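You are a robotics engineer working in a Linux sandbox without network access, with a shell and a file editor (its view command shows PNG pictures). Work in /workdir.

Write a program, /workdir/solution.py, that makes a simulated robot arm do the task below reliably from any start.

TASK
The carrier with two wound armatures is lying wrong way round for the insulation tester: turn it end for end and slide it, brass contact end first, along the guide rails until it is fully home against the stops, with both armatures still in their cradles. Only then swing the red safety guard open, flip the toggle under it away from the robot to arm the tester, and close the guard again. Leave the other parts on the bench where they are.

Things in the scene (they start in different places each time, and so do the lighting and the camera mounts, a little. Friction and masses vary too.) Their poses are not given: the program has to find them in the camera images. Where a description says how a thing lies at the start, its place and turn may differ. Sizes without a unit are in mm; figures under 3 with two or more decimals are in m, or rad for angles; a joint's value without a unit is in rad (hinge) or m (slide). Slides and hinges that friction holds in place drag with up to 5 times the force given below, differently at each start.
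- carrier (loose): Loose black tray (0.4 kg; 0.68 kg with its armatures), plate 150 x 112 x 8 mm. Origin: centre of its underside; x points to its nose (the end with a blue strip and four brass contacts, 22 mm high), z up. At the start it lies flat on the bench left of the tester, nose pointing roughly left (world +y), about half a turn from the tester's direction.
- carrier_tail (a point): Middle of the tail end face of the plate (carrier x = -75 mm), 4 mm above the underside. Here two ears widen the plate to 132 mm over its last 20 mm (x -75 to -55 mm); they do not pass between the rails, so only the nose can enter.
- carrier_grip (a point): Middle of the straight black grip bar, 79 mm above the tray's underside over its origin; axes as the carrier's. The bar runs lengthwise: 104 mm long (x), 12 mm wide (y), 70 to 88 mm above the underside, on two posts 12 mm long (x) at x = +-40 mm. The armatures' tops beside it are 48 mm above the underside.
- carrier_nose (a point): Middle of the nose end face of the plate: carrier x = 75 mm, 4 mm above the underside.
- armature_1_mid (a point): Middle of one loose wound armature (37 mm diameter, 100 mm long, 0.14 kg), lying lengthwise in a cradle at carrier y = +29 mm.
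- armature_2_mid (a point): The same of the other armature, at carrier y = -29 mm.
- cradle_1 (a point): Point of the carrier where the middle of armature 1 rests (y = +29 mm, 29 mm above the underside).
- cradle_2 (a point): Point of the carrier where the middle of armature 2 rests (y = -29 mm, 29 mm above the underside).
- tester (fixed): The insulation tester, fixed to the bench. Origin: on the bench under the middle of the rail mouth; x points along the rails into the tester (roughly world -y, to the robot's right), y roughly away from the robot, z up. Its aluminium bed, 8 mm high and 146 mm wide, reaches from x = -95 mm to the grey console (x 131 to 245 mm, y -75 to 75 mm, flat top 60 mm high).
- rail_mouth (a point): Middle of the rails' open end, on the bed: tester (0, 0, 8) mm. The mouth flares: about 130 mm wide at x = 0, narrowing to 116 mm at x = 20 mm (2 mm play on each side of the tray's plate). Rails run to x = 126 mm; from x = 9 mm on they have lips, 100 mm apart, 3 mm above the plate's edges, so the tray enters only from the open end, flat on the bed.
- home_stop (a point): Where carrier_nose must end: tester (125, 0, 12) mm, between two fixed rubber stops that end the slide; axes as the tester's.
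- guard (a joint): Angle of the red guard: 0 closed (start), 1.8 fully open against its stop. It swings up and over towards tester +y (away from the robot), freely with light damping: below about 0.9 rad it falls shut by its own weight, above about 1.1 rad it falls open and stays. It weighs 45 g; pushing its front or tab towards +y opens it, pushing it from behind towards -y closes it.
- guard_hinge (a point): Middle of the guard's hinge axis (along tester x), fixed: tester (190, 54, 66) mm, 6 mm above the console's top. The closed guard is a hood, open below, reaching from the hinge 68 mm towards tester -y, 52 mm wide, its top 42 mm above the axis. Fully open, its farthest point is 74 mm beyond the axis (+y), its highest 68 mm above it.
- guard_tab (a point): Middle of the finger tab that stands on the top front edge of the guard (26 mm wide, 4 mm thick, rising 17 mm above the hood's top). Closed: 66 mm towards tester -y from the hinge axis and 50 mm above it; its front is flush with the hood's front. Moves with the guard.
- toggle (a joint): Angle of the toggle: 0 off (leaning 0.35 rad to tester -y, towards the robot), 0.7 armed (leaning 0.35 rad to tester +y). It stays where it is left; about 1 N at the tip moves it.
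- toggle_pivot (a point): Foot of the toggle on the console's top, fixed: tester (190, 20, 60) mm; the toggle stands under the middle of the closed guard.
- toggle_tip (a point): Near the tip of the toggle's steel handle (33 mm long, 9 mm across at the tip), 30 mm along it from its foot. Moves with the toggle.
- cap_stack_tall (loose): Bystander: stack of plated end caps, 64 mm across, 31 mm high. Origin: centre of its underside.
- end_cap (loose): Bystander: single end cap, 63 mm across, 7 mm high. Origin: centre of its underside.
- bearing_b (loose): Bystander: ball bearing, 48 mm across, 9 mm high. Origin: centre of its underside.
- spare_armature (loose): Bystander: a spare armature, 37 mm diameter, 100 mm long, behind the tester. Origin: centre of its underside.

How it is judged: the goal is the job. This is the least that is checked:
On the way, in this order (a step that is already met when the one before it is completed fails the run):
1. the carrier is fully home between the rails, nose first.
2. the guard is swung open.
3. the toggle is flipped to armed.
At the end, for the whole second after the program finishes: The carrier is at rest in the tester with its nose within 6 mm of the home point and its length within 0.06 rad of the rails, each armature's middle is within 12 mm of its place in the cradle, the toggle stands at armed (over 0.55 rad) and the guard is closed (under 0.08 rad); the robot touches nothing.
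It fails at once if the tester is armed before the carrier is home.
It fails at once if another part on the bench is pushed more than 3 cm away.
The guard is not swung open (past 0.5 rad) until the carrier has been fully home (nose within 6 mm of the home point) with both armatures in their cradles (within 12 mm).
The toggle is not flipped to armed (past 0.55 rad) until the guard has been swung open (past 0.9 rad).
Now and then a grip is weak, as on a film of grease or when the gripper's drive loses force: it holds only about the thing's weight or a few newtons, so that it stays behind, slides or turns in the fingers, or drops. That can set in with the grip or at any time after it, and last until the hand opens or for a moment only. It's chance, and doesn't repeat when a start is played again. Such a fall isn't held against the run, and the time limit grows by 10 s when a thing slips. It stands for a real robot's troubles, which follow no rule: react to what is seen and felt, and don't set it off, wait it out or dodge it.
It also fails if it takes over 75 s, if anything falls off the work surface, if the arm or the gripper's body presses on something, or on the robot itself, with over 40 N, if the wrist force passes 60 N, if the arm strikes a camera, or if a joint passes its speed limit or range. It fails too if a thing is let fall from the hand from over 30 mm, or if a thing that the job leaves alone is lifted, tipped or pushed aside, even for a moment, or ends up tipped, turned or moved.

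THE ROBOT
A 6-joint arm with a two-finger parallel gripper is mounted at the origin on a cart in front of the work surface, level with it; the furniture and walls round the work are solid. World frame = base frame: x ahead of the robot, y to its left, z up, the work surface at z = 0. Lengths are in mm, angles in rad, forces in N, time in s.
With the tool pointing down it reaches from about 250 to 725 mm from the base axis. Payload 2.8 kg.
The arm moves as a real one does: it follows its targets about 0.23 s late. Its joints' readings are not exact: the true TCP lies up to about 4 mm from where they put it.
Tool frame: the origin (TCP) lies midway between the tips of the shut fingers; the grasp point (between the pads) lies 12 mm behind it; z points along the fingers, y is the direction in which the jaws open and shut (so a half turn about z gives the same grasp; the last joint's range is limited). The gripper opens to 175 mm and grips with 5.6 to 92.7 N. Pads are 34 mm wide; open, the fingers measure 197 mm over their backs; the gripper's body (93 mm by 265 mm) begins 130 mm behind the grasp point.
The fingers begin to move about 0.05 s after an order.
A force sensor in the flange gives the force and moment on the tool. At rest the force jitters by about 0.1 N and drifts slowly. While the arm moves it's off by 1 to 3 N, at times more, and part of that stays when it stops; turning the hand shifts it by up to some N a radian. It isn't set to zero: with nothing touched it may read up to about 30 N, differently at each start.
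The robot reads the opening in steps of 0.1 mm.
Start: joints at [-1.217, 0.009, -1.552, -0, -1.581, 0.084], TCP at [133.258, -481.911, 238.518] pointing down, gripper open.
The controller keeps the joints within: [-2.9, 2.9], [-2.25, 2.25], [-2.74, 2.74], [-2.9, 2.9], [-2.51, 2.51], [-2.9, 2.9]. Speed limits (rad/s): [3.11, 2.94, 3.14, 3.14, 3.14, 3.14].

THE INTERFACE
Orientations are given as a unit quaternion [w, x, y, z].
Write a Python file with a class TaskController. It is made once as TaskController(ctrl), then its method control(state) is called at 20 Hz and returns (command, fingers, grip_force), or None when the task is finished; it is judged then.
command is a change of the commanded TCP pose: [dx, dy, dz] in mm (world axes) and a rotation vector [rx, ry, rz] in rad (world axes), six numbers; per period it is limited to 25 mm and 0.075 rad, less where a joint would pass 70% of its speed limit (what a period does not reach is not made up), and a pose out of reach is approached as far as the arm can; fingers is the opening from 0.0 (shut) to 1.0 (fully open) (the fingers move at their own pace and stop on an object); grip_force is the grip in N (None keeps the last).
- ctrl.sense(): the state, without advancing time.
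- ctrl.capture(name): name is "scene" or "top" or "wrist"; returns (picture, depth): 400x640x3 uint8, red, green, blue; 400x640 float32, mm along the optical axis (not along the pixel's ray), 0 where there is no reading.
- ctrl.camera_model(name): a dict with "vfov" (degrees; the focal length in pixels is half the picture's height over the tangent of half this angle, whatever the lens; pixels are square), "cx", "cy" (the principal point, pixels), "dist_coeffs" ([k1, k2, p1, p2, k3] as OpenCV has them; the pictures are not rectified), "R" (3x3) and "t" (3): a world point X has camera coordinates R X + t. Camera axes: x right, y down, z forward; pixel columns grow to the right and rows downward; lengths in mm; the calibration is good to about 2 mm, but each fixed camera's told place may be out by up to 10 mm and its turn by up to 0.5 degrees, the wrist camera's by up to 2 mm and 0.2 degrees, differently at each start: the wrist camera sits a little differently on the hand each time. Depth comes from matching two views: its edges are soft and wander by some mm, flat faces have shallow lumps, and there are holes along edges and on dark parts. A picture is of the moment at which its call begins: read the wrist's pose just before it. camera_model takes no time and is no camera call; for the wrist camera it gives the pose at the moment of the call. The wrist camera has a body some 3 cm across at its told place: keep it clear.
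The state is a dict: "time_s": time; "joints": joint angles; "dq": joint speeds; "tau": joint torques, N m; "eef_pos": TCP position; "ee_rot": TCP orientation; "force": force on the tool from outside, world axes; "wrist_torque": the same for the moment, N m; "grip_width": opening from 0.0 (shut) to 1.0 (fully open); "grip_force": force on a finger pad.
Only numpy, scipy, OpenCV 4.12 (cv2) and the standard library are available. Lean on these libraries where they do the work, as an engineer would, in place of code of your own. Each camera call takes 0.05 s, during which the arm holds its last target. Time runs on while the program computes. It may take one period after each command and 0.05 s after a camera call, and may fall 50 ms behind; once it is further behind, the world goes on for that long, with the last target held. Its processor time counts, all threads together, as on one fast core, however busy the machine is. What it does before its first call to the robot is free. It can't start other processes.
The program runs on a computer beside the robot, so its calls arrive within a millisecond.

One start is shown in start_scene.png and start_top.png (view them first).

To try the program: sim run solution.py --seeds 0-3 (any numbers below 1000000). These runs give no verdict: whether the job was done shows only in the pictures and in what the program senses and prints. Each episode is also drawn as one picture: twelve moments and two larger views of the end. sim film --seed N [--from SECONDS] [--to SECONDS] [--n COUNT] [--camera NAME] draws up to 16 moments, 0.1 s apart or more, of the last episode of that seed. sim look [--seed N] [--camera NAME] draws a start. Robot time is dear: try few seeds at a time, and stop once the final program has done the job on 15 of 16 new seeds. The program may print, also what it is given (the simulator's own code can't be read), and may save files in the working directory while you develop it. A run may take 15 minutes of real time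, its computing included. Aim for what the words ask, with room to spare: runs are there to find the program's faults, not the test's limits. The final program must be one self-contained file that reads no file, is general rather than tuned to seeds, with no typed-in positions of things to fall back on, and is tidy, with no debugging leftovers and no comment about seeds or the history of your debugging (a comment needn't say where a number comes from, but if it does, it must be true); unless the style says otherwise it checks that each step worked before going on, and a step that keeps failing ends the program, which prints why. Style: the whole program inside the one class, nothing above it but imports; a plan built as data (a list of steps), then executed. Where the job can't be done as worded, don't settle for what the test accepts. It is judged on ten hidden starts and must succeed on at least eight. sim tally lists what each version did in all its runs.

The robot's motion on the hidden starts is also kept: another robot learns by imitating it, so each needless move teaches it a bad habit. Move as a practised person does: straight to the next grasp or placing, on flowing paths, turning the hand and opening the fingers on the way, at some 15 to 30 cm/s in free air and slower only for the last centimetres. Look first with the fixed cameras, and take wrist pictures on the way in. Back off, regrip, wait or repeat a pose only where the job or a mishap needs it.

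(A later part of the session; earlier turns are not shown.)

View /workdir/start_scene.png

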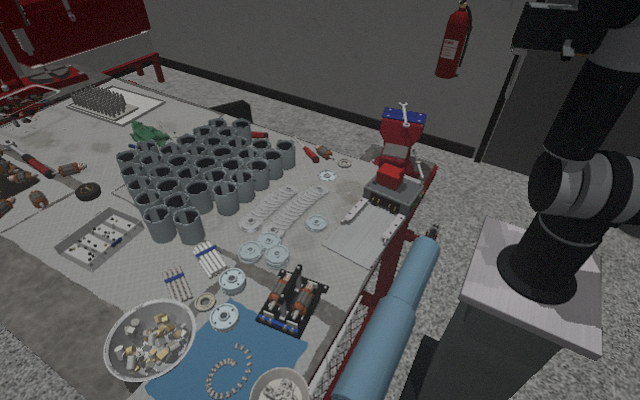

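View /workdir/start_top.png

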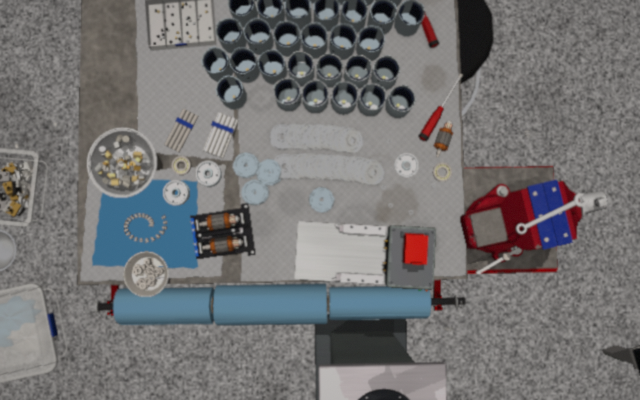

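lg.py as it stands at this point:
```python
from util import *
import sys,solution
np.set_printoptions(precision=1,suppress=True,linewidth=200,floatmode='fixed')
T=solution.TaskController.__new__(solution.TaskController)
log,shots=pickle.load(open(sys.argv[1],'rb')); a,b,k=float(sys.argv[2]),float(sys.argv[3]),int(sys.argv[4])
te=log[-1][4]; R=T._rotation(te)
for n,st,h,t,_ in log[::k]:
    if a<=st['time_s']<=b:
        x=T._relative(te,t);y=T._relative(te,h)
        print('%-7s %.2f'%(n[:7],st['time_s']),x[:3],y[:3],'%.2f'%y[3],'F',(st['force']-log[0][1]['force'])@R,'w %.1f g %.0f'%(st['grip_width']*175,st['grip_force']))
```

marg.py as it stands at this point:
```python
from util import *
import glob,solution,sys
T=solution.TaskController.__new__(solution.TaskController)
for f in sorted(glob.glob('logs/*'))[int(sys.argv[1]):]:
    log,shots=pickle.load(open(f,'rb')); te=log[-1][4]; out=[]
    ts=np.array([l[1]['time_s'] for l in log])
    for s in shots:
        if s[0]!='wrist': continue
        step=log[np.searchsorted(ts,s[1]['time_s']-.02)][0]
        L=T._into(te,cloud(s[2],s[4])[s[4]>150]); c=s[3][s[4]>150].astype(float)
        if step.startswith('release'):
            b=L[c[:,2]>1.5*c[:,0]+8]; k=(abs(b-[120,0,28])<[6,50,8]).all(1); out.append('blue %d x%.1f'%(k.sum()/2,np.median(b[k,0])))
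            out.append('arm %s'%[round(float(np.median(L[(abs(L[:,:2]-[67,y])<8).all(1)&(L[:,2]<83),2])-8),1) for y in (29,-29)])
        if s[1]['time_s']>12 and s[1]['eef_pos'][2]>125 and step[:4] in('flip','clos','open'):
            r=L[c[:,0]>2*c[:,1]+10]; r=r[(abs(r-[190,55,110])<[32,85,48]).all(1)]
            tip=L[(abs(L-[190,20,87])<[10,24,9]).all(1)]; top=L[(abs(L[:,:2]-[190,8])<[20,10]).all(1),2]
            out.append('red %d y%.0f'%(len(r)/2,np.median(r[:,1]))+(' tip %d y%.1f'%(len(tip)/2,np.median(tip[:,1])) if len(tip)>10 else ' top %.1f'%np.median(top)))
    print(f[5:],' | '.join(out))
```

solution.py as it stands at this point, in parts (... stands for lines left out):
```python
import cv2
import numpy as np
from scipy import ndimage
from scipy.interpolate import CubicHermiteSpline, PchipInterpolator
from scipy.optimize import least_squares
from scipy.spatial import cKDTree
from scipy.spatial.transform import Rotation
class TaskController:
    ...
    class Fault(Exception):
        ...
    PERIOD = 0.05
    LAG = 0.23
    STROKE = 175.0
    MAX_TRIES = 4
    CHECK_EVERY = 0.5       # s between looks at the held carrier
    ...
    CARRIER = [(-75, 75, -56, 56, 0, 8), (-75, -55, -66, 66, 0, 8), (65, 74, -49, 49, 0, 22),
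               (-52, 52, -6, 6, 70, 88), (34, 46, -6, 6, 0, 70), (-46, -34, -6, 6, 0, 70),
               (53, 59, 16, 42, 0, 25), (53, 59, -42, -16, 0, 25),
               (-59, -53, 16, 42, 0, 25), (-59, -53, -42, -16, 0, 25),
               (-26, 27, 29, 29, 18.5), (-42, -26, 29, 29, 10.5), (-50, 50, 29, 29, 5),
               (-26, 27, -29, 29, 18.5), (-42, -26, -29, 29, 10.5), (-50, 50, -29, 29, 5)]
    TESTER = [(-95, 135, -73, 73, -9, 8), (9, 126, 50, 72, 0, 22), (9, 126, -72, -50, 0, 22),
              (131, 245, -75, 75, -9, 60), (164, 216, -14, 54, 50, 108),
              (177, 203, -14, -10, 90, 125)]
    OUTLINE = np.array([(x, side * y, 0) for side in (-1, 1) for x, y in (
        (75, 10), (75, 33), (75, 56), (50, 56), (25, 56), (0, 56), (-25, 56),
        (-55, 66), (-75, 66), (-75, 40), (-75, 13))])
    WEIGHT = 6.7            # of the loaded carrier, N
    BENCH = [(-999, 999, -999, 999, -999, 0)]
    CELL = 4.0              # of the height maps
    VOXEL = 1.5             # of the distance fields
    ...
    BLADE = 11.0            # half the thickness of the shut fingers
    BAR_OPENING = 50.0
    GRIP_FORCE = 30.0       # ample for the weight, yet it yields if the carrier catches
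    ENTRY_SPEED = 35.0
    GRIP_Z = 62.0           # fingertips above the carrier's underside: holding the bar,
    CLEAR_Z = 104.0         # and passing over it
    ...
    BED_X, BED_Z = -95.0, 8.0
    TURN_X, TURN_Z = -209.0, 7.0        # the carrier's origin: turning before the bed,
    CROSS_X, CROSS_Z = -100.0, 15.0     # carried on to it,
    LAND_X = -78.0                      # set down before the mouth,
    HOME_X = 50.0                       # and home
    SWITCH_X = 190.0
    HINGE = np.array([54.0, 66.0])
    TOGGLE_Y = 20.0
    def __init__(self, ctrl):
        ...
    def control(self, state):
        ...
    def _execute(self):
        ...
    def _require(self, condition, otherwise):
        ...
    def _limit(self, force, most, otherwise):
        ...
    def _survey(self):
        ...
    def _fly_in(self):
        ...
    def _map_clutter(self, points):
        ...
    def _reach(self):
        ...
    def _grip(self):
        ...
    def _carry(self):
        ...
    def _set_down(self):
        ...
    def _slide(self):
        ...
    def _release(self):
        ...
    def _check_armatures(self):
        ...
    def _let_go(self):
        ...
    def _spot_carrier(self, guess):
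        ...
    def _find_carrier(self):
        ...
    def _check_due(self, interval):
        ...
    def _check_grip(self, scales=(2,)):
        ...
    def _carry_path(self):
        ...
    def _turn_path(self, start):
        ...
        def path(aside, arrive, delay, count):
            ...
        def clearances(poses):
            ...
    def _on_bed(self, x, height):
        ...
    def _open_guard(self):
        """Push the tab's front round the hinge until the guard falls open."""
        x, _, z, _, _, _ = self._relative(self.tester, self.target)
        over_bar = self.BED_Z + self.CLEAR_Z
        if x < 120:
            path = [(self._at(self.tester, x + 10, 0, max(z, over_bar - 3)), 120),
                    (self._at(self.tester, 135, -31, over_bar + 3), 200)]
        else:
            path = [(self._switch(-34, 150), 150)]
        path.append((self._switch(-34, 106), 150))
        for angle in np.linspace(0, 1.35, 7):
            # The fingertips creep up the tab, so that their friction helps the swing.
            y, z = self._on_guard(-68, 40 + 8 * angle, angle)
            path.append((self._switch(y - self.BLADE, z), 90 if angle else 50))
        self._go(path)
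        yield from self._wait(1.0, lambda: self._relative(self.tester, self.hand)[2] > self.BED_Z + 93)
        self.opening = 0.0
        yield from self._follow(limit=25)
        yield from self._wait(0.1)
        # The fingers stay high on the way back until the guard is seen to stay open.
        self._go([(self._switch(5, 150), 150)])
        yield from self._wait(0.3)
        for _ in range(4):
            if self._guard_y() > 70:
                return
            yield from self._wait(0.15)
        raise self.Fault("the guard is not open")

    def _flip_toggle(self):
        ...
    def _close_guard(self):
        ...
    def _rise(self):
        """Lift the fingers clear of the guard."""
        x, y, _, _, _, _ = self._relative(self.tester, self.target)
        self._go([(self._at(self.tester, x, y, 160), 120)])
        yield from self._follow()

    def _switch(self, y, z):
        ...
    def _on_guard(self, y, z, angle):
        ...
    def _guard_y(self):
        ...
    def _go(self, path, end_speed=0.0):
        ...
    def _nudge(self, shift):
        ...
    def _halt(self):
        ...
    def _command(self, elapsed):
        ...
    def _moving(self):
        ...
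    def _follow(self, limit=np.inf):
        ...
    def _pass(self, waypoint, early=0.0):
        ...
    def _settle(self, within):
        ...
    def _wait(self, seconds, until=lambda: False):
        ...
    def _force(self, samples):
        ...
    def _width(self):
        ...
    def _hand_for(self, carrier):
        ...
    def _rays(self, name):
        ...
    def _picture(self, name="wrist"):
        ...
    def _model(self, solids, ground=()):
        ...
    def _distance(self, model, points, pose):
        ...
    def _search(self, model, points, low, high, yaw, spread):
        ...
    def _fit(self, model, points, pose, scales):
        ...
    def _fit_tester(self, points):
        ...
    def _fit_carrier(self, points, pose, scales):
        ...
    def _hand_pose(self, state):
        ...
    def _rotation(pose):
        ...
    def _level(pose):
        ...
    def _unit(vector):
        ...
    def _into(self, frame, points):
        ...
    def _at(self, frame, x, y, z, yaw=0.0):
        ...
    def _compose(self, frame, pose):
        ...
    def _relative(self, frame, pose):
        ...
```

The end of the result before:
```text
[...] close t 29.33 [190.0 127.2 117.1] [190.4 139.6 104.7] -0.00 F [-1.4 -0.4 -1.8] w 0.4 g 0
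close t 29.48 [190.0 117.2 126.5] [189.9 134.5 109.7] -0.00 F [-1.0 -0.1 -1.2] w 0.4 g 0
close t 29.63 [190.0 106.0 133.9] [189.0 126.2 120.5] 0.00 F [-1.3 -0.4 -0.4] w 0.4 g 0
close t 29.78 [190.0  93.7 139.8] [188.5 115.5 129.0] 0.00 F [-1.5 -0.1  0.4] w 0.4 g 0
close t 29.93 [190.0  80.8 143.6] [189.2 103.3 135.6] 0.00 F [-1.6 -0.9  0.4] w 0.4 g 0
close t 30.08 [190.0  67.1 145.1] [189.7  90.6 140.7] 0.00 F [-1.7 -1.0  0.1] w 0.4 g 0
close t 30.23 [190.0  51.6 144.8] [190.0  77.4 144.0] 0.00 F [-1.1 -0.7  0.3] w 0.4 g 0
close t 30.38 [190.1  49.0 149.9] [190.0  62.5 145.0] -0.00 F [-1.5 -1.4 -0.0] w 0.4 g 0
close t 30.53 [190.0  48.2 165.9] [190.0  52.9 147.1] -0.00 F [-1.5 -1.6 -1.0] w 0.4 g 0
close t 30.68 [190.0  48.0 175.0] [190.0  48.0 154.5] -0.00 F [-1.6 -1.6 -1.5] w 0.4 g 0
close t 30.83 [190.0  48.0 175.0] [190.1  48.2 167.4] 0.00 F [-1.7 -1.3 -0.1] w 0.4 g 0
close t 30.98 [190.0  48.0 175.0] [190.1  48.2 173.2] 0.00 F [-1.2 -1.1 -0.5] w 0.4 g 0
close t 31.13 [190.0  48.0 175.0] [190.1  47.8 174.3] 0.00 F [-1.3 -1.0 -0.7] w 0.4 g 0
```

```bash
cd /workdir; python3 - <<'E'
s=open('solution.py').read()
def rep(a,b):
    global s
    assert s.count(a)==1,a
    s=s.replace(a,b)
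rep("self._switch(-34, 106), 150","self._switch(-34, 96), 150")
rep("40 + 8 * angle","31 + 16 * angle")
rep("creep up the tab,","creep up the front and the tab,")
rep('"""Push the tab\'s front round','"""Push the guard\'s front round')
rep('''        x, y, _, _, _, _ = self._relative(self.tester, self.target)
        self._go([(self._at(self.tester, x, y, 160), 120)])
        yield from self._follow()''','''        x, y, z = self._into(self.tester, self.target[:3])
        if z < 145:
            self._go([(self._at(self.tester, x, y, 160), 120)])
            yield from self._follow()''')
open('solution.py','w').write(s)
E
cat solution.py dbg.py > dev.py; sim run dev.py --seeds 12-14; for f in $(ls -t logs/*|head -3); do python3 lg.py $f 12.3 15 2 | cut -c1-120; echo; done; python3 marg.py -3; cat solution.py
```

```text
seed 12: ran (21.67 s, 0.07 s of it while the program computed)
  peaks (forces smoothed over 0.04 s; joint_speed as a share of its limit): {'wrist_N': 15.3, 'joint_speed': 0.46}
  printed:
    2.47 T [436.93  118.271   0.866  -1.632   0.003   0.005]
    3.37 C inT [-231.54    4.27   -0.06    3.01   -0.      0.01] inH [ 112.808   21.068 -170.819    0.268   -0.003    0.002] inl 0.79
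    8.02 C inT [-120.45    0.03   15.94    0.01   -0.01   -0.01] inH [ -0.955   0.302 -62.235   0.003  -0.009   0.   ] inl 0.84
    8.17 T [436.364 114.499   1.621  -1.632   0.006   0.004]
    11.42 C inT [49.46  0.25  8.12  0.   -0.01 -0.  ] inH [ -2.948   0.567 -62.353   0.002   0.      0.002] inl 0.82
    11.57 T [436.755 114.54    2.053  -1.635   0.003   0.003]
    Done: carrier home, tester armed, guard closed
    survey@0.0 fly@0.2 reach@3.6 grip@4.6 turn@4.8 set@8.0 slide@8.8 release@11.3 check@11.6 open@11.7 flip@14.9 close@17.7
    clearance 15
    logs/082632_43676.pkl
seed 13: ran (21.62 s, 0.07 s of it while the program computed)
  peaks (forces smoothed over 0.04 s; joint_speed as a share of its limit): {'wrist_N': 15.28, 'joint_speed': 0.44}
  printed:
    2.47 T [448.119 110.14    2.016  -1.618   0.      0.008]
    3.52 C inT [-285.78  -25.9     0.7     2.75   -0.      0.  ] inH [  92.146   60.481 -167.457    0.257   -0.003   -0.003] inl 0.84
    7.92 C inT [-122.76   -1.33   15.77    0.01   -0.01   -0.01] inH [ -0.284  -1.097 -62.674   0.004  -0.009   0.   ] inl 0.80
    8.07 T [445.169 107.948   2.835  -1.618   0.006  -0.002]
    11.22 C inT [48.95 -0.04  7.49  0.01 -0.01 -0.  ] inH [ -1.894  -1.783 -62.862   0.004  -0.003  -0.004] inl 0.82
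    11.37 T [444.344 108.82    2.881  -1.611   0.003  -0.002]
    Done: carrier home, tester armed, guard closed
    survey@0.0 fly@0.2 reach@3.7 grip@4.7 turn@5.0 set@7.9 slide@8.7 release@11.1 check@11.4 open@11.5 flip@14.7 close@17.7
    clearance 21
    logs/082633_44434.pkl
seed 14: ran (22.03 s, 0.08 s of it while the program computed)
  peaks (forces smoothed over 0.04 s; joint_speed as a share of its limit): {'wrist_N': 14.97, 'joint_speed': 0.47}
  printed:
    2.48 T [444.316 120.549   1.799  -1.482   0.003   0.004]
    3.53 C inT [-222.74   29.94   -0.69   -3.07   -0.      0.01] inH [ 108.846  -22.775 -168.924    0.2     -0.004    0.002] inl 0.82
    8.33 C inT [-121.25   -0.4    15.08    0.01   -0.01   -0.01] inH [ -0.79    0.    -62.838   0.001  -0.01    0.   ] inl 0.85
    8.48 T [444.523 117.424   1.943  -1.489   0.006   0.003]
    11.73 C inT [49.05  0.18  7.9   0.01 -0.01 -0.  ] inH [ -2.048  -0.316 -62.899   0.005  -0.005   0.001] inl 0.79
    11.88 T [443.99  118.293   2.419  -1.481   0.004   0.002]
    Done: carrier home, tester armed, guard closed
    survey@0.0 fly@0.2 reach@3.7 grip@4.7 turn@5.0 set@8.3 slide@9.1 release@11.6 check@11.9 open@12.0 flip@15.2 close@18.1
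    clearance 20
    logs/082633_44399.pkl
seed 12 drawn, picture: /workdir/pics/film_27_12.png
seed 13 drawn, picture: /workdir/pics/film_27_13.png
seed 14 drawn, picture: /workdir/pics/film_27_14.png
3 run
open th 12.37 [186.8 -33.9  97.6] [145.0 -29.1 114.7] -0.00 F [-1.9  0.2  0.8] w 0.4 g 0
open th 12.47 [190.1 -33.5  96.0] [162.7 -31.7 110.4] -0.00 F [-1.8  0.8  0.7] w 0.4 g 0
open th 12.57 [190.0 -27.9  96.5] [177.1 -32.7 105.9] -0.00 F [-0.4  0.4 -0.8] w 0.4 g 0
open th 12.67 [190.0 -22.9  98.9] [185.3 -32.7 101.8] -0.00 F [-0.4  1.1  1.4] w 0.4 g 0
open th 12.77 [190.0 -18.9 107.9] [188.3 -31.7  98.0] -0.00 F [-1.5 -0.0 -1.1] w 0.4 g 0
open th 12.87 [190.0 -14.3 116.7] [189.2 -26.9  98.7] 0.00 F [-1.8  0.7  0.1] w 0.4 g 0
open th 12.97 [190.0  -8.5 123.6] [189.5 -21.9 104.3] 0.00 F [-4.3 -3.2  1.4] w 0.4 g 2
open th 13.07 [190.0  -1.9 129.8] [189.7 -16.4 112.1] 0.00 F [-1.6 -0.7  0.9] w 0.4 g 1
open th 13.17 [190.0   5.3 135.2] [190.0 -10.4 119.7] 0.00 F [-1.0 -0.1 -0.0] w 0.4 g 0
open th 13.27 [190.0  13.2 139.8] [190.3  -4.8 126.2] 0.00 F [-1.7 -0.8  0.6] w 0.4 g 0
open th 13.37 [190.0  21.3 143.4] [190.6   1.6 131.8] 0.00 F [-1.9 -0.4  0.6] w 0.4 g 0
open th 13.47 [190.0  30.0 146.4] [190.8   8.8 136.8] -0.00 F [-1.4 -0.5 -0.7] w 0.4 g 0
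open th 13.57 [190.0  38.8 147.7] [191.1  16.5 140.9] -0.00 F [-1.3 -0.3 -0.3] w 0.4 g 0
open th 13.67 [190.0  48.4 148.2] [191.4  24.7 144.3] -0.00 F [-1.4  0.6  0.0] w 0.4 g 0
open th 13.77 [190.0  57.0 148.5] [191.1  33.4 146.5] -0.00 F [-1.6  0.8  0.5] w 0.4 g 0
open th 13.87 [190.0  64.3 147.9] [190.7  42.5 147.7] -0.00 F [-1.7  0.5  0.5] w 0.4 g 0
open th 13.97 [190.0  71.5 146.3] [190.4  51.2 148.2] -0.00 F [-1.6  0.3  0.6] w 0.4 g 0
open th 14.07 [190.0  77.0 144.7] [190.3  59.1 148.0] -0.00 F [-1.5 -0.0  1.0] w 0.4 g 0
open th 14.17 [190.0  79.4 143.9] [190.2  66.0 147.1] -0.00 F [-2.4  0.6  0.1] w 0.4 g 0
open th 14.27 [190.0  79.4 143.9] [190.0  71.3 145.7] -0.00 F [-1.3  0.8  0.0] w 0.4 g 0
open th 14.37 [190.0  78.6 143.9] [190.0  75.0 144.5] -0.00 F [-1.5  1.1 -0.1] w 0.4 g 0
open th 14.47 [190.0  72.5 144.4] [190.0  77.1 144.1] -0.00 F [-1.5  0.7 -0.2] w 0.4 g 0
open th 14.57 [190.0  62.1 145.3] [190.0  77.7 144.2] -0.00 F [-1.5  1.0 -0.6] w 0.4 g 0
flip th 14.67 [190.0  48.2 145.9] [189.9  75.1 144.1] -0.00 F [-1.4  2.0 -0.4] w 0.4 g 0
flip th 14.82 [190.0  21.1 143.1] [189.4  63.2 145.2] 0.00 F [-1.2  0.9  0.2] w 0.4 g 0
flip th 14.92 [190.0   6.9 138.9] [188.9  51.7 145.6] 0.00 F [-0.8  2.4  0.4] w 0.4 g 0

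open th 12.38 [ 98.4 -17.1 113.6] [ 60.5   0.4 102.8] 0.00 F [-2.1  0.5  0.6] w 50.1 g 0
open th 12.48 [120.4 -27.2 114.7] [ 71.3  -2.5 109.5] 0.00 F [-1.6  0.5  0.1] w 44.5 g 0
open th 12.58 [138.7 -31.3 114.8] [ 87.9  -9.6 113.4] 0.00 F [-0.9  0.7  0.5] w 22.6 g 0
open th 12.68 [157.1 -32.8 110.6] [107.5 -18.3 115.7] 0.00 F [-0.2  0.5  0.6] w 3.6 g 0
open th 12.78 [174.9 -34.0 103.5] [126.8 -24.3 116.8] 0.00 F [-1.4  0.7  1.2] w 0.4 g 0
open th 12.88 [187.2 -34.4  97.5] [145.3 -29.3 115.0] -0.00 F [-1.2  0.0 -0.4] w 0.4 g 0
open th 12.98 [190.0 -33.2  96.0] [163.0 -31.3 111.4] -0.00 F [-1.1 -0.6  0.9] w 0.4 g 0
open th 13.08 [190.0 -27.6  96.6] [177.2 -32.7 106.1] -0.00 F [ 0.5 -0.4 -0.7] w 0.4 g 0
open th 13.18 [190.0 -22.8  99.1] [185.1 -33.0 101.2] -0.00 F [-0.0  0.3  0.7] w 0.4 g 0
open th 13.28 [190.0 -18.8 108.3] [187.8 -31.7  97.8] -0.00 F [ 0.1 -1.1 -0.4] w 0.4 g 0
open th 13.38 [190.0 -14.1 116.9] [188.9 -26.1  99.0] 0.00 F [-0.7 -1.1 -1.1] w 0.4 g 0
open th 13.48 [190.0  -8.3 123.8] [189.5 -22.0 104.6] 0.00 F [-2.1 -4.7  0.2] w 0.4 g 2
open th 13.58 [190.0  -1.7 129.9] [190.4 -16.4 112.5] 0.00 F [-1.0 -1.7  0.7] w 0.4 g 1
open th 13.68 [190.0   5.6 135.3] [191.3 -10.3 120.1] -0.00 F [ 0.0 -0.5 -0.3] w 0.4 g 0
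open th 13.78 [190.0  13.4 139.9] [191.3  -4.7 126.5] -0.00 F [-0.3 -0.7 -0.3] w 0.4 g 0
open th 13.88 [190.0  21.6 143.5] [191.0   1.8 132.1] -0.00 F [ 0.4 -1.0 -0.0] w 0.4 g 0
open th 13.98 [190.0  30.3 146.4] [190.7   9.1 137.0] -0.00 F [-0.6 -0.5 -0.3] w 0.4 g 0
open th 14.08 [190.0  39.2 147.7] [190.4  16.9 141.1] -0.00 F [-0.6 -0.2 -0.3] w 0.4 g 0
open th 14.18 [190.0  48.7 148.3] [190.3  25.2 144.4] 0.00 F [-0.2 -0.8 -0.1] w 0.4 g 0
open th 14.28 [190.0  57.3 148.5] [190.2  33.9 146.6] 0.00 F [-0.5 -0.4 -0.4] w 0.4 g 0
open th 14.38 [190.0  64.6 147.8] [190.2  42.9 147.8] 0.00 F [-0.3  0.1 -0.2] w 0.4 g 0
open th 14.48 [190.0  71.7 146.3] [190.2  51.5 148.2] 0.00 F [-0.5 -0.4  0.3] w 0.4 g 0
open th 14.58 [190.0  77.2 144.7] [190.2  59.4 148.0] 0.00 F [ 0.1 -1.1 -0.8] w 0.4 g 0
open th 14.68 [190.0  79.4 143.9] [190.2  66.6 147.1] 0.00 F [-0.2 -0.3  0.3] w 0.4 g 0
open th 14.78 [190.0  79.4 143.9] [190.1  72.2 145.7] 0.00 F [-0.1 -0.0 -0.6] w 0.4 g 0
open th 14.88 [190.0  78.6 143.9] [190.0  75.5 144.5] 0.00 F [0.1 0.1 0.1] w 0.4 g 0
open th 14.98 [190.0  72.5 144.4] [190.0  76.9 144.2] 0.00 F [ 0.1 -0.0  0.1] w 0.4 g 0

open th 12.37 [156.0 -32.7 110.9] [107.0 -18.2 115.4] 0.00 F [-0.6 -0.2 -0.4] w 3.6 g 0
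open th 12.47 [173.8 -33.5 103.8] [126.0 -24.3 116.6] -0.00 F [-1.8 -1.2  0.8] w 0.4 g 0
open th 12.57 [186.6 -33.9  97.7] [144.6 -28.9 114.8] -0.00 F [-1.9 -0.3  0.7] w 0.4 g 0
open th 12.67 [190.1 -33.5  96.0] [162.3 -32.0 110.0] -0.00 F [-1.0 -0.1  0.1] w 0.4 g 0
open th 12.77 [190.1 -28.0  96.5] [176.7 -33.0 105.6] -0.00 F [-0.4 -0.7  0.5] w 0.4 g 0
open th 12.87 [190.0 -22.9  98.8] [185.1 -32.7 101.9] -0.00 F [-0.0 -0.0  1.4] w 0.4 g 0
open th 12.97 [190.0 -19.0 107.8] [188.2 -31.7  98.2] -0.00 F [-0.8 -1.0 -1.2] w 0.4 g 0
open th 13.07 [190.0 -14.4 116.6] [189.1 -27.1  98.7] 0.00 F [-1.3 -0.7 -1.3] w 0.4 g 0
open th 13.17 [190.0  -8.5 123.5] [189.3 -23.3 104.0] 0.00 F [-4.4 -8.6  3.6] w 0.4 g 4
open th 13.27 [190.0  -2.0 129.7] [189.3 -18.1 111.5] 0.00 F [-4.8 -7.1  4.3] w 0.4 g 4
open th 13.37 [190.0   5.2 135.1] [189.4 -11.5 119.0] 0.00 F [-3.2 -3.1  2.4] w 0.4 g 2
open th 13.47 [190.0  13.1 139.7] [189.6  -4.4 125.8] 0.00 F [-0.9 -1.1 -0.4] w 0.4 g 0
open th 13.57 [190.0  21.2 143.3] [189.9   1.9 131.6] 0.00 F [-0.4 -0.8  0.0] w 0.4 g 0
open th 13.67 [190.0  29.9 146.3] [190.1   9.0 136.6] 0.00 F [-0.2 -1.5 -0.3] w 0.4 g 0
open th 13.77 [190.0  38.7 147.7] [190.2  16.7 140.9] 0.00 F [-0.5 -1.4 -0.1] w 0.4 g 0
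open th 13.87 [190.0  48.3 148.2] [190.3  24.9 144.3] 0.00 F [-0.8 -1.0  1.2] w 0.4 g 0
open th 13.97 [190.0  57.0 148.5] [190.4  33.5 146.5] 0.00 F [-0.7 -0.4  0.1] w 0.4 g 0
open th 14.07 [190.0  64.2 147.9] [190.5  42.5 147.7] -0.00 F [-1.0 -0.1  0.1] w 0.4 g 0
open th 14.17 [190.0  71.4 146.3] [190.7  51.1 148.2] -0.00 F [-1.1 -0.6  0.1] w 0.4 g 0
open th 14.27 [190.0  77.0 144.7] [190.8  58.9 148.1] -0.00 F [-0.4 -0.4  0.1] w 0.4 g 0
open th 14.37 [190.0  79.4 143.9] [190.9  65.5 147.2] -0.00 F [-0.0 -0.4  0.4] w 0.4 g 0
open th 14.47 [190.0  79.4 143.9] [190.9  70.8 145.8] -0.00 F [-1.1 -0.4  0.8] w 0.4 g 0
open th 14.57 [190.0  78.6 143.9] [191.0  75.1 144.6] -0.00 F [-0.9  0.1 -0.1] w 0.4 g 0
open th 14.67 [190.0  72.5 144.4] [191.0  77.2 144.2] -0.00 F [-1.0 -0.1 -0.4] w 0.4 g 0
open th 14.77 [190.0  62.1 145.3] [191.0  77.7 144.3] -0.00 F [-0.8 -0.4 -0.5] w 0.4 g 0
flip th 14.87 [190.0  48.2 146.0] [190.7  75.1 144.2] -0.00 F [-1.0  0.2  0.3] w 0.4 g 0

082632_43676.pkl blue 442 x118.1 | arm [45.5, 45.6] | red 1576 y96 tip 49 y11.7 | red 1652 y94 tip 42 y27.9 | red 1724 y12 top 108.0
082633_44399.pkl blue 413 x118.3 | arm [45.3, 45.4] | red 1399 y96 tip 50 y12.0 | red 1491 y93 tip 47 y28.4 | red 1595 y13 top 108.3
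082633_44434.pkl blue 434 x118.1 | arm [45.5, 45.5] | red 1615 y94 tip 53 y13.1 | red 1736 y92 tip 47 y27.8 | red 1702 y12 top 108.2
import cv2
import numpy as np
from scipy import ndimage
from scipy.interpolate import CubicHermiteSpline, PchipInterpolator
from scipy.optimize import least_squares
from scipy.spatial import cKDTree
from scipy.spatial.transform import Rotation


class TaskController:
    """Turns the carrier round, slides it into the tester and arms the tester.

    A pose is [x, y, z, yaw, pitch, roll] in mm and rad. The hand's frame is the
    tool frame turned half about its x axis, so that z is up as for the things.
    Steps are generators that yield once per period while the hand follows its track.
    """

    class Fault(Exception):
        """A step did not work."""

    PERIOD = 0.05
    LAG = 0.23
    STROKE = 175.0
    MAX_TRIES = 4
    CHECK_EVERY = 0.5       # s between looks at the held carrier

    # Solids in each thing's own frame.
    # Box: (x0, x1, y0, y1, z0, z1). Rod along x: (x0, x1, y, z, radius).
    CARRIER = [(-75, 75, -56, 56, 0, 8), (-75, -55, -66, 66, 0, 8), (65, 74, -49, 49, 0, 22),
               (-52, 52, -6, 6, 70, 88), (34, 46, -6, 6, 0, 70), (-46, -34, -6, 6, 0, 70),
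               (53, 59, 16, 42, 0, 25), (53, 59, -42, -16, 0, 25),
               (-59, -53, 16, 42, 0, 25), (-59, -53, -42, -16, 0, 25),
               (-26, 27, 29, 29, 18.5), (-42, -26, 29, 29, 10.5), (-50, 50, 29, 29, 5),
               (-26, 27, -29, 29, 18.5), (-42, -26, -29, 29, 10.5), (-50, 50, -29, 29, 5)]
    TESTER = [(-95, 135, -73, 73, -9, 8), (9, 126, 50, 72, 0, 22), (9, 126, -72, -50, 0, 22),
              (131, 245, -75, 75, -9, 60), (164, 216, -14, 54, 50, 108),
              (177, 203, -14, -10, 90, 125)]
    OUTLINE = np.array([(x, side * y, 0) for side in (-1, 1) for x, y in (
        (75, 10), (75, 33), (75, 56), (50, 56), (25, 56), (0, 56), (-25, 56),
        (-55, 66), (-75, 66), (-75, 40), (-75, 13))])
    WEIGHT = 6.7            # of the loaded carrier, N
    BENCH = [(-999, 999, -999, 999, -999, 0)]
    CELL = 4.0              # of the height maps
    VOXEL = 1.5             # of the distance fields

    # The hand.
    BLADE = 11.0            # half the thickness of the shut fingers
    BAR_OPENING = 50.0
    GRIP_FORCE = 30.0       # ample for the weight, yet it yields if the carrier catches
    ENTRY_SPEED = 35.0
    GRIP_Z = 62.0           # fingertips above the carrier's underside: holding the bar,
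    CLEAR_Z = 104.0         # and passing over it

    # Places in the tester's frame.
    BED_X, BED_Z = -95.0, 8.0
    TURN_X, TURN_Z = -209.0, 7.0        # the carrier's origin: turning before the bed,
    CROSS_X, CROSS_Z = -100.0, 15.0     # carried on to it,
    LAND_X = -78.0                      # set down before the mouth,
    HOME_X = 50.0                       # and home
    SWITCH_X = 190.0
    HINGE = np.array([54.0, 66.0])
    TOGGLE_Y = 20.0

    def __init__(self, ctrl):
        self.ctrl = ctrl
        self.carrier_model = self._model(self.CARRIER)
        self.tester_model = self._model(self.TESTER, self.BENCH)
        self.rays = {name: self._rays(name) for name in ("top", "wrist")}

        # A step that fails runs its remedy, and the plan goes on from the step named last.
        regrip = (self._let_go, "reach for the bar")
        self.plan = [
            ("survey the bench", self._survey, None, "survey the bench"),
            ("fly over the tester", self._fly_in, None, "fly over the tester"),
            ("reach for the bar", self._reach, self._find_carrier, "reach for the bar"),
            ("grip the bar", self._grip, *regrip),
            ("turn the carrier round", self._carry, *regrip),
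            ("set it on the bed", self._set_down, *regrip),
            ("slide it home", self._slide, *regrip),
            ("release it", self._release, *regrip),
            ("check the armatures", self._check_armatures, None, "check the armatures"),
            ("open the guard", self._open_guard, self._rise, "open the guard"),
            ("flip the toggle", self._flip_toggle, self._rise, "flip the toggle"),
            ("close the guard", self._close_guard, self._rise, "close the guard"),
        ]
        self.task = self._execute()

        self.state = None
        self.hand = None        # measured pose
        self.target = None      # commanded pose
        self.track = None       # commanded pose against the track's clock
        self.clock = 0.0
        self.bias = None        # of the force sensor; it turns with the hand
        self.forces = []
        self.gliding = None     # force felt with half the carrier's weight on the bed
< truncated lines 224-587 >
...+ 4:
            self._nudge(0.6 * along)
            yield
        self._go([(self._switch(stop - 6, 100), 110), (self._switch(18, 132), 170),
                  (self._switch(55, 150), 200), (self._switch(125, 146), 200),
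                  (self._switch(146, 125), 150)])
        yield from self._pass(3)
        local = self._into(self.tester, self._picture()[0])
        tip = local[(np.abs(local - [self.SWITCH_X, self.TOGGLE_Y, 87]) < [10, 24, 9]).all(axis=1)]
        self._require(len(tip) >= 5, "the toggle is not to be seen")
        self._require(np.median(tip[:, 1]) > self.TOGGLE_Y + 6, "the toggle is not at armed")

    def _close_guard(self):
        """Push the tab's end back round the hinge until the guard falls shut."""
        path = [(self._switch(146, 125), 170), (self._switch(145, 103), 110)]
        if self._relative(self.tester, self.target)[1] < 125:
            path.insert(0, (self._switch(128, 146), 200))
        for angle in np.linspace(1.8, 0.65, 6):
            # The fingers rise a little faster than the tab, so that their friction helps the swing.
            y, z = self._on_guard(-65, 59, angle)
            path.append((self._switch(y + self.BLADE + 1, z - 5 - 4 * angle), 90 if angle < 1.8 else 50))
        self._go(path + [(self._switch(48, 175), 120)])
        yield from self._follow(limit=25)
        yield from self._wait(0.4)
        for _ in range(4):
            local = self._into(self.tester, self._picture()[0])
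            top = local[(np.abs(local[:, :2] - [self.SWITCH_X, 8]) < [20, 10]).all(axis=1), 2]
            if len(top) > 20 and abs(np.median(top) - 108) < 3:
                return
            yield from self._wait(0.2)
        raise self.Fault("the guard is not closed")

    def _rise(self):
        """Lift the fingers clear of the guard."""
        x, y, z = self._into(self.tester, self.target[:3])
        if z < 145:
            self._go([(self._at(self.tester, x, y, 160), 120)])
            yield from self._follow()

    def _switch(self, y, z):
        """The hand's pose in the plane in which the guard and the toggle swing."""
        return self._at(self.tester, self.SWITCH_X, y, z)

    def _on_guard(self, y, z, angle):
        """Tester (y, z) of the guard's point that lies at (y, z) from the hinge when closed."""
        cos, sin = np.cos(angle), np.sin(angle)
        return self.HINGE + [y * cos + z * sin, z * cos - y * sin]

    def _guard_y(self):
        """Tester y of the middle of what is seen of the red guard."""
        points, colours = self._picture()
        local = self._into(self.tester, points[colours[:, 0] > 2.0 * colours[:, 1] + 10])
        local = local[(np.abs(local - [self.SWITCH_X, 55, 110]) < [32, 85, 48]).all(axis=1)]
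        self._require(len(local) > 50, "the guard is not to be seen")
        return np.median(local[:, 1])

    # ------------------------------------------------------------------ motion

    def _go(self, path, end_speed=0.0):
        """Start on a smooth track through (pose, speed) pairs, keeping the present velocity."""
        velocity = self.track(self.clock, 1) if self._moving() else np.zeros(6)
        poses = np.array([self.target] + [pose for pose, _ in path])
        steps = np.diff(poses, axis=0)
        spans = np.maximum(np.linalg.norm(steps[:, :3], axis=1) / [speed for _, speed in path],
                           np.linalg.norm(steps[:, 3:], axis=1) / 1.3).clip(0.08)
        spans[0] += 0.15 * (not self._moving())
        spans[-1] += 0.15 * (not end_speed)
        times = np.r_[0, np.cumsum(spans)]
        slopes = PchipInterpolator(times, poses)(times, 1)
        slopes[0] = velocity
        slopes[-1] = np.r_[end_speed * self._unit(steps[-1, :3]), 0, 0, 0]
        self.track, self.clock = CubicHermiteSpline(times, poses, slopes), 0.0

    def _nudge(self, shift):
        """Shift the target within the next period."""
        self.track = PchipInterpolator([0, self.PERIOD], [self.target, self.target + np.r_[shift, 0, 0, 0]])
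        self.clock = self.PERIOD

    def _halt(self):
        """Take the target back to where the hand is, which also ends any pressing."""
        self._nudge(self.hand[:3] - self.target[:3])

    def _command(self, elapsed):
        """Advance along the track, within what one period allows."""
        if self.track is None:
            return np.zeros(6)
        self.clock += min(elapsed, 2 * self.PERIOD)
        step = self.track(min(self.clock, self.track.x[-1])) - self.target
        step /= max(1.0, np.linalg.norm(step[:3]) / 24, np.linalg.norm(step[3:]) / 0.074)
        turn = self._rotation(self.target + step) @ self._rotation(self.target).T
        self.target = self.target + step
        return np.r_[step[:3], Rotation.from_matrix(turn).as_rotvec()]

    def _moving(self):
        return self.track is not None and self.clock < self.track.x[-1]

    def _follow(self, limit=np.inf):
        """Wait for the end of the track; fails if the force changes by more than the limit."""
        free = self._force(3)
        while self._moving():
            yield
            self._limit(self._force(1) - free, limit, "the hand met something")

    def _pass(self, waypoint, early=0.0):
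        """Wait until the hand itself passes a waypoint of the track."""
        while self.clock < self.track.x[waypoint] + self.LAG - early:
            yield

    def _settle(self, within):
        yield from self._wait(0.6, lambda: np.linalg.norm(self.hand[:3] - self.target[:3]) < within)

    def _wait(self, seconds, until=lambda: False):
        end = self.state["time_s"] + seconds - 1e-6
        while self.state["time_s"] < end and not until():
            yield

    def _force(self, samples):
        return np.mean(self.forces[-samples:], axis=0)

    def _width(self):
        return self.state["grip_width"] * self.STROKE

    def _hand_for(self, carrier):
        """The hand's pose that puts the held carrier at the given pose."""
        return self._compose(carrier, self._relative(self.held, np.zeros(6)))

    # ------------------------------------------------------------------ vision

    def _rays(self, name):
        """Each pixel's ray in the camera's frame, at unit depth."""
        camera = self.ctrl.camera_model(name)
        focal = 200 / np.tan(np.radians(camera["vfov"]) / 2)
        matrix = np.array([[focal, 0, camera["cx"]], [0, focal, camera["cy"]], [0, 0, 1]])
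        pixels = np.mgrid[:640, :400].T.reshape(-1, 1, 2).astype(np.float32)
        rays = cv2.undistortPoints(pixels, matrix, np.asarray(camera["dist_coeffs"]))
        return cv2.convertPointsToHomogeneous(rays).reshape(400, 640, 3)

    def _picture(self, name="wrist"):
        """World points and their colours, without those of the hand."""
        hand = self.hand = self._hand_pose(self.ctrl.sense())
        camera = self.ctrl.camera_model(name)
        colours, depth = self.ctrl.capture(name)
        chosen = depth > 150
        chosen[1::2, ::2] = chosen[::2, 1::2] = False
        points = (self.rays[name][chosen] * depth[chosen, None] - camera["t"]) @ camera["R"]
        x, y, z = self._into(hand, points).T
        fingers = (np.abs(x) < 25) & (np.abs(np.abs(y) - self._width() / 2 - 8) < 12) & (z > -6)
        keep = ~fingers & (points[:, 2] > -30) & (points[:, 2] < 160)
        return points[keep], colours[chosen][keep]

    def _model(self, solids, ground=()):
        """A signed distance field round the solids and their height map, centred on the origin."""
        boxes = np.array([solid for solid in solids if len(solid) == 6])
        low, high = boxes[:, ::2].min(axis=0) - 20.0, boxes[:, 1::2].max(axis=0) + 20.0
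        axes = [np.arange(a, b, self.VOXEL, dtype=np.float32) for a, b in zip(low, high)]
        x, y, z = np.meshgrid(*axes, indexing="ij", sparse=True)
        field = np.inf
        for solid in [*solids, *ground]:
            gaps = [np.maximum(solid[0] - x, x - solid[1])]
            if len(solid) == 6:
                gaps += [np.maximum(solid[2] - y, y - solid[3]), np.maximum(solid[4] - z, z - solid[5])]
            else:
                gaps += [np.hypot(y - solid[2], z - solid[3]) - solid[4]]
            gaps = np.array(np.broadcast_arrays(*gaps))
            field = np.minimum(field, np.linalg.norm(gaps.clip(0), axis=0) + gaps.max(axis=0).clip(None, 0))
        heights = np.where(field < 0.01, z, 0).max(axis=2).astype(np.float32)
        edges = ndimage.morphological_gradient(heights, size=7) > 4
        return {"field": field, "low": low, "high": high, "heights": heights, "edges": edges}

    def _distance(self, model, points, pose):
        """Signed distances of world points from a model's surface."""
        cells = (self._into(pose, points) - model["low"]) / self.VOXEL
        return ndimage.map_coordinates(model["field"], cells.T, order=1, mode="nearest")

    def _search(self, model, points, low, high, yaw, spread):
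        """Rough pose of a model: the best match in the height map between two corners."""
        shape = ((np.array(high) - low) / self.CELL).astype(int)
        cells = np.round((points[:, :2] - low) / self.CELL).astype(int)
        inside = ((cells >= 0) & (cells < shape)).all(axis=1)
        cells, levels = tuple(cells[inside].T), points[inside, 2].clip(0)
        counts, sums = np.zeros((2, *shape), np.float32)
        np.add.at(counts, cells, 1)
        np.add.at(sums, cells, levels)
        heights, seen = sums / counts.clip(1), counts.clip(0, 1)
        # The cost is the mean squared height error; gaps wider than a cell count as 40 mm wrong.
        blind = 1 - cv2.dilate(seen, np.ones((3, 3)))

        middle = (model["low"] + model["high"])[:2] / 2
        half = int(np.linalg.norm(model["high"][:2] - middle) / self.CELL)
        grid = np.moveaxis(np.mgrid[-half:half + 1, -half:half + 1], 0, -1) * self.CELL
        images = np.pad(heights ** 2 + 1600 * blind, half, constant_values=1600), \
            np.pad(-2 * heights, half), np.pad(seen, half)
        best = (np.inf, None)
        for index, angle in enumerate(yaw + np.arange(-spread, spread + 0.01, 0.1)):
            turn = self._rotation([0, 0, 0, angle, 0, 0])[:2, :2]
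            spots = np.moveaxis((grid @ turn + middle - model["low"][:2]) / self.VOXEL, -1, 0)
            template = ndimage.map_coordinates(model["heights"], spots, order=1)
            support = ndimage.binary_dilation(template > 0, iterations=2).astype(np.float32)
            cost = sum(cv2.matchTemplate(image, kernel, cv2.TM_CCORR)
                       for image, kernel in zip(images, (support, template, template ** 2))) / support.sum()
            cell = np.unravel_index(cost.argmin(), cost.shape)
            if cost[cell] < best[0]:
                best = cost[cell], np.r_[low + self.CELL * np.array(cell) - turn @ middle, 0, angle, 0, 0]
            if index % 8 == 7:
                yield
        self._require(best[0] < 400, "nothing of the right shape is to be seen")
        return best[1]

    def _fit(self, model, points, pose, scales):
        """Refine a model's pose on the points near it, at ever finer scales (mm)."""
        units = np.array([1, 1, 1, 0.01, 0.01, 0.01])
        local = self._into(pose, points)
        points = points[((local > model["low"]) & (local < model["high"])).all(axis=1)]
        self._require(len(points) > 300, "too little of it is to be seen")
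        for stage, scale in enumerate(scales):
            if stage:
                yield
            # Flat faces say little about the place, so most of the sample lies along the edges.
            cells = (self._into(pose, points) - model["low"])[:, :2] / self.VOXEL
            edge = ndimage.map_coordinates(model["edges"], cells.T, order=0)
            sample = np.vstack([part[::len(part) // count + 1]
                                for part, count in ((points[edge], 3500), (points[~edge], 800))])
            result = least_squares(lambda p: self._distance(model, sample, p * units), pose / units,
                                   loss="cauchy", f_scale=scale, ftol=1e-5, max_nfev=10)
            pose = result.x * units
        self._require(np.mean(np.abs(result.fun) < 2) > 0.5, "what is seen does not fit its shape")
        return pose

    def _fit_tester(self, points):
        points = points[(np.abs(self._into(self.carrier, points)[:, :2]) > [84, 48]).any(axis=1)
                        & (self._distance(self.carrier_model, points, self.carrier) > 5)]
        return (yield from self._fit(self.tester_model, points, self.tester, (2, 1)))

    def _fit_carrier(self, points, pose, scales):
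        """Fit the carrier, first trying shifts along the bar and downwards, the ways it can slip."""
        points = points[np.linalg.norm(points[:, :2] - pose[:2], axis=1) < 125]
        points = points[self._distance(self.tester_model, points, self.tester) > 4]
        self._require(len(points) > 300, "the carrier is not to be seen")
        sample = points[::len(points) // 500 + 1]
        shifts = np.array([(x, 0, z) for x in range(-72, 13, 6) for z in (0, -7, -14, -21)]) @ self._rotation(pose).T
        gaps = self._distance(self.carrier_model, (sample - shifts[:, None]).reshape(-1, 3), pose)
        best = np.abs(gaps).clip(0, 6).reshape(len(shifts), -1).sum(axis=1).argmin()
        pose = yield from self._fit(self.carrier_model, points, pose + np.r_[shifts[best], 0, 0, 0], scales)
        on_bar = (np.abs(self._into(pose, points) - [0, 0, 88]) < [52, 6, 3]).all(axis=1)
        self._require(on_bar.sum() > 40, "the carrier's bar is not to be seen")
        return pose

    # ------------------------------------------------------------------ poses

    def _hand_pose(self, state):
        tool = Rotation.from_quat(state["ee_rot"], scalar_first=True)
        return np.r_[state["eef_pos"], (tool * Rotation.from_rotvec([np.pi, 0, 0])).as_euler("ZYX")]

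    @staticmethod
    def _rotation(pose):
        return Rotation.from_euler("ZYX", pose[3:]).as_matrix()

    @staticmethod
    def _level(pose):
        return pose * [1, 1, 1, 1, 0, 0]

    @staticmethod
    def _unit(vector):
        return vector / max(np.linalg.norm(vector), 1e-9)

    def _into(self, frame, points):
        """World points in a frame's coordinates."""
        return (points - frame[:3]) @ self._rotation(frame)

    def _at(self, frame, x, y, z, yaw=0.0):
        """The level world pose at a point of a frame."""
        return np.r_[frame[:3] + self._rotation(frame) @ [x, y, z], frame[3] + yaw, 0, 0]

    def _compose(self, frame, pose):
        """A pose given in a frame, in the world."""
        turn = self._rotation(frame)
        return np.r_[frame[:3] + turn @ pose[:3], Rotation.from_matrix(turn @ self._rotation(pose)).as_euler("ZYX")]

    def _relative(self, frame, pose):
        """A world pose, in a frame."""
        turn = self._rotation(frame).T @ self._rotation(pose)
        return np.r_[self._into(frame, pose[:3]), Rotation.from_matrix(turn).as_euler("ZYX")]
```

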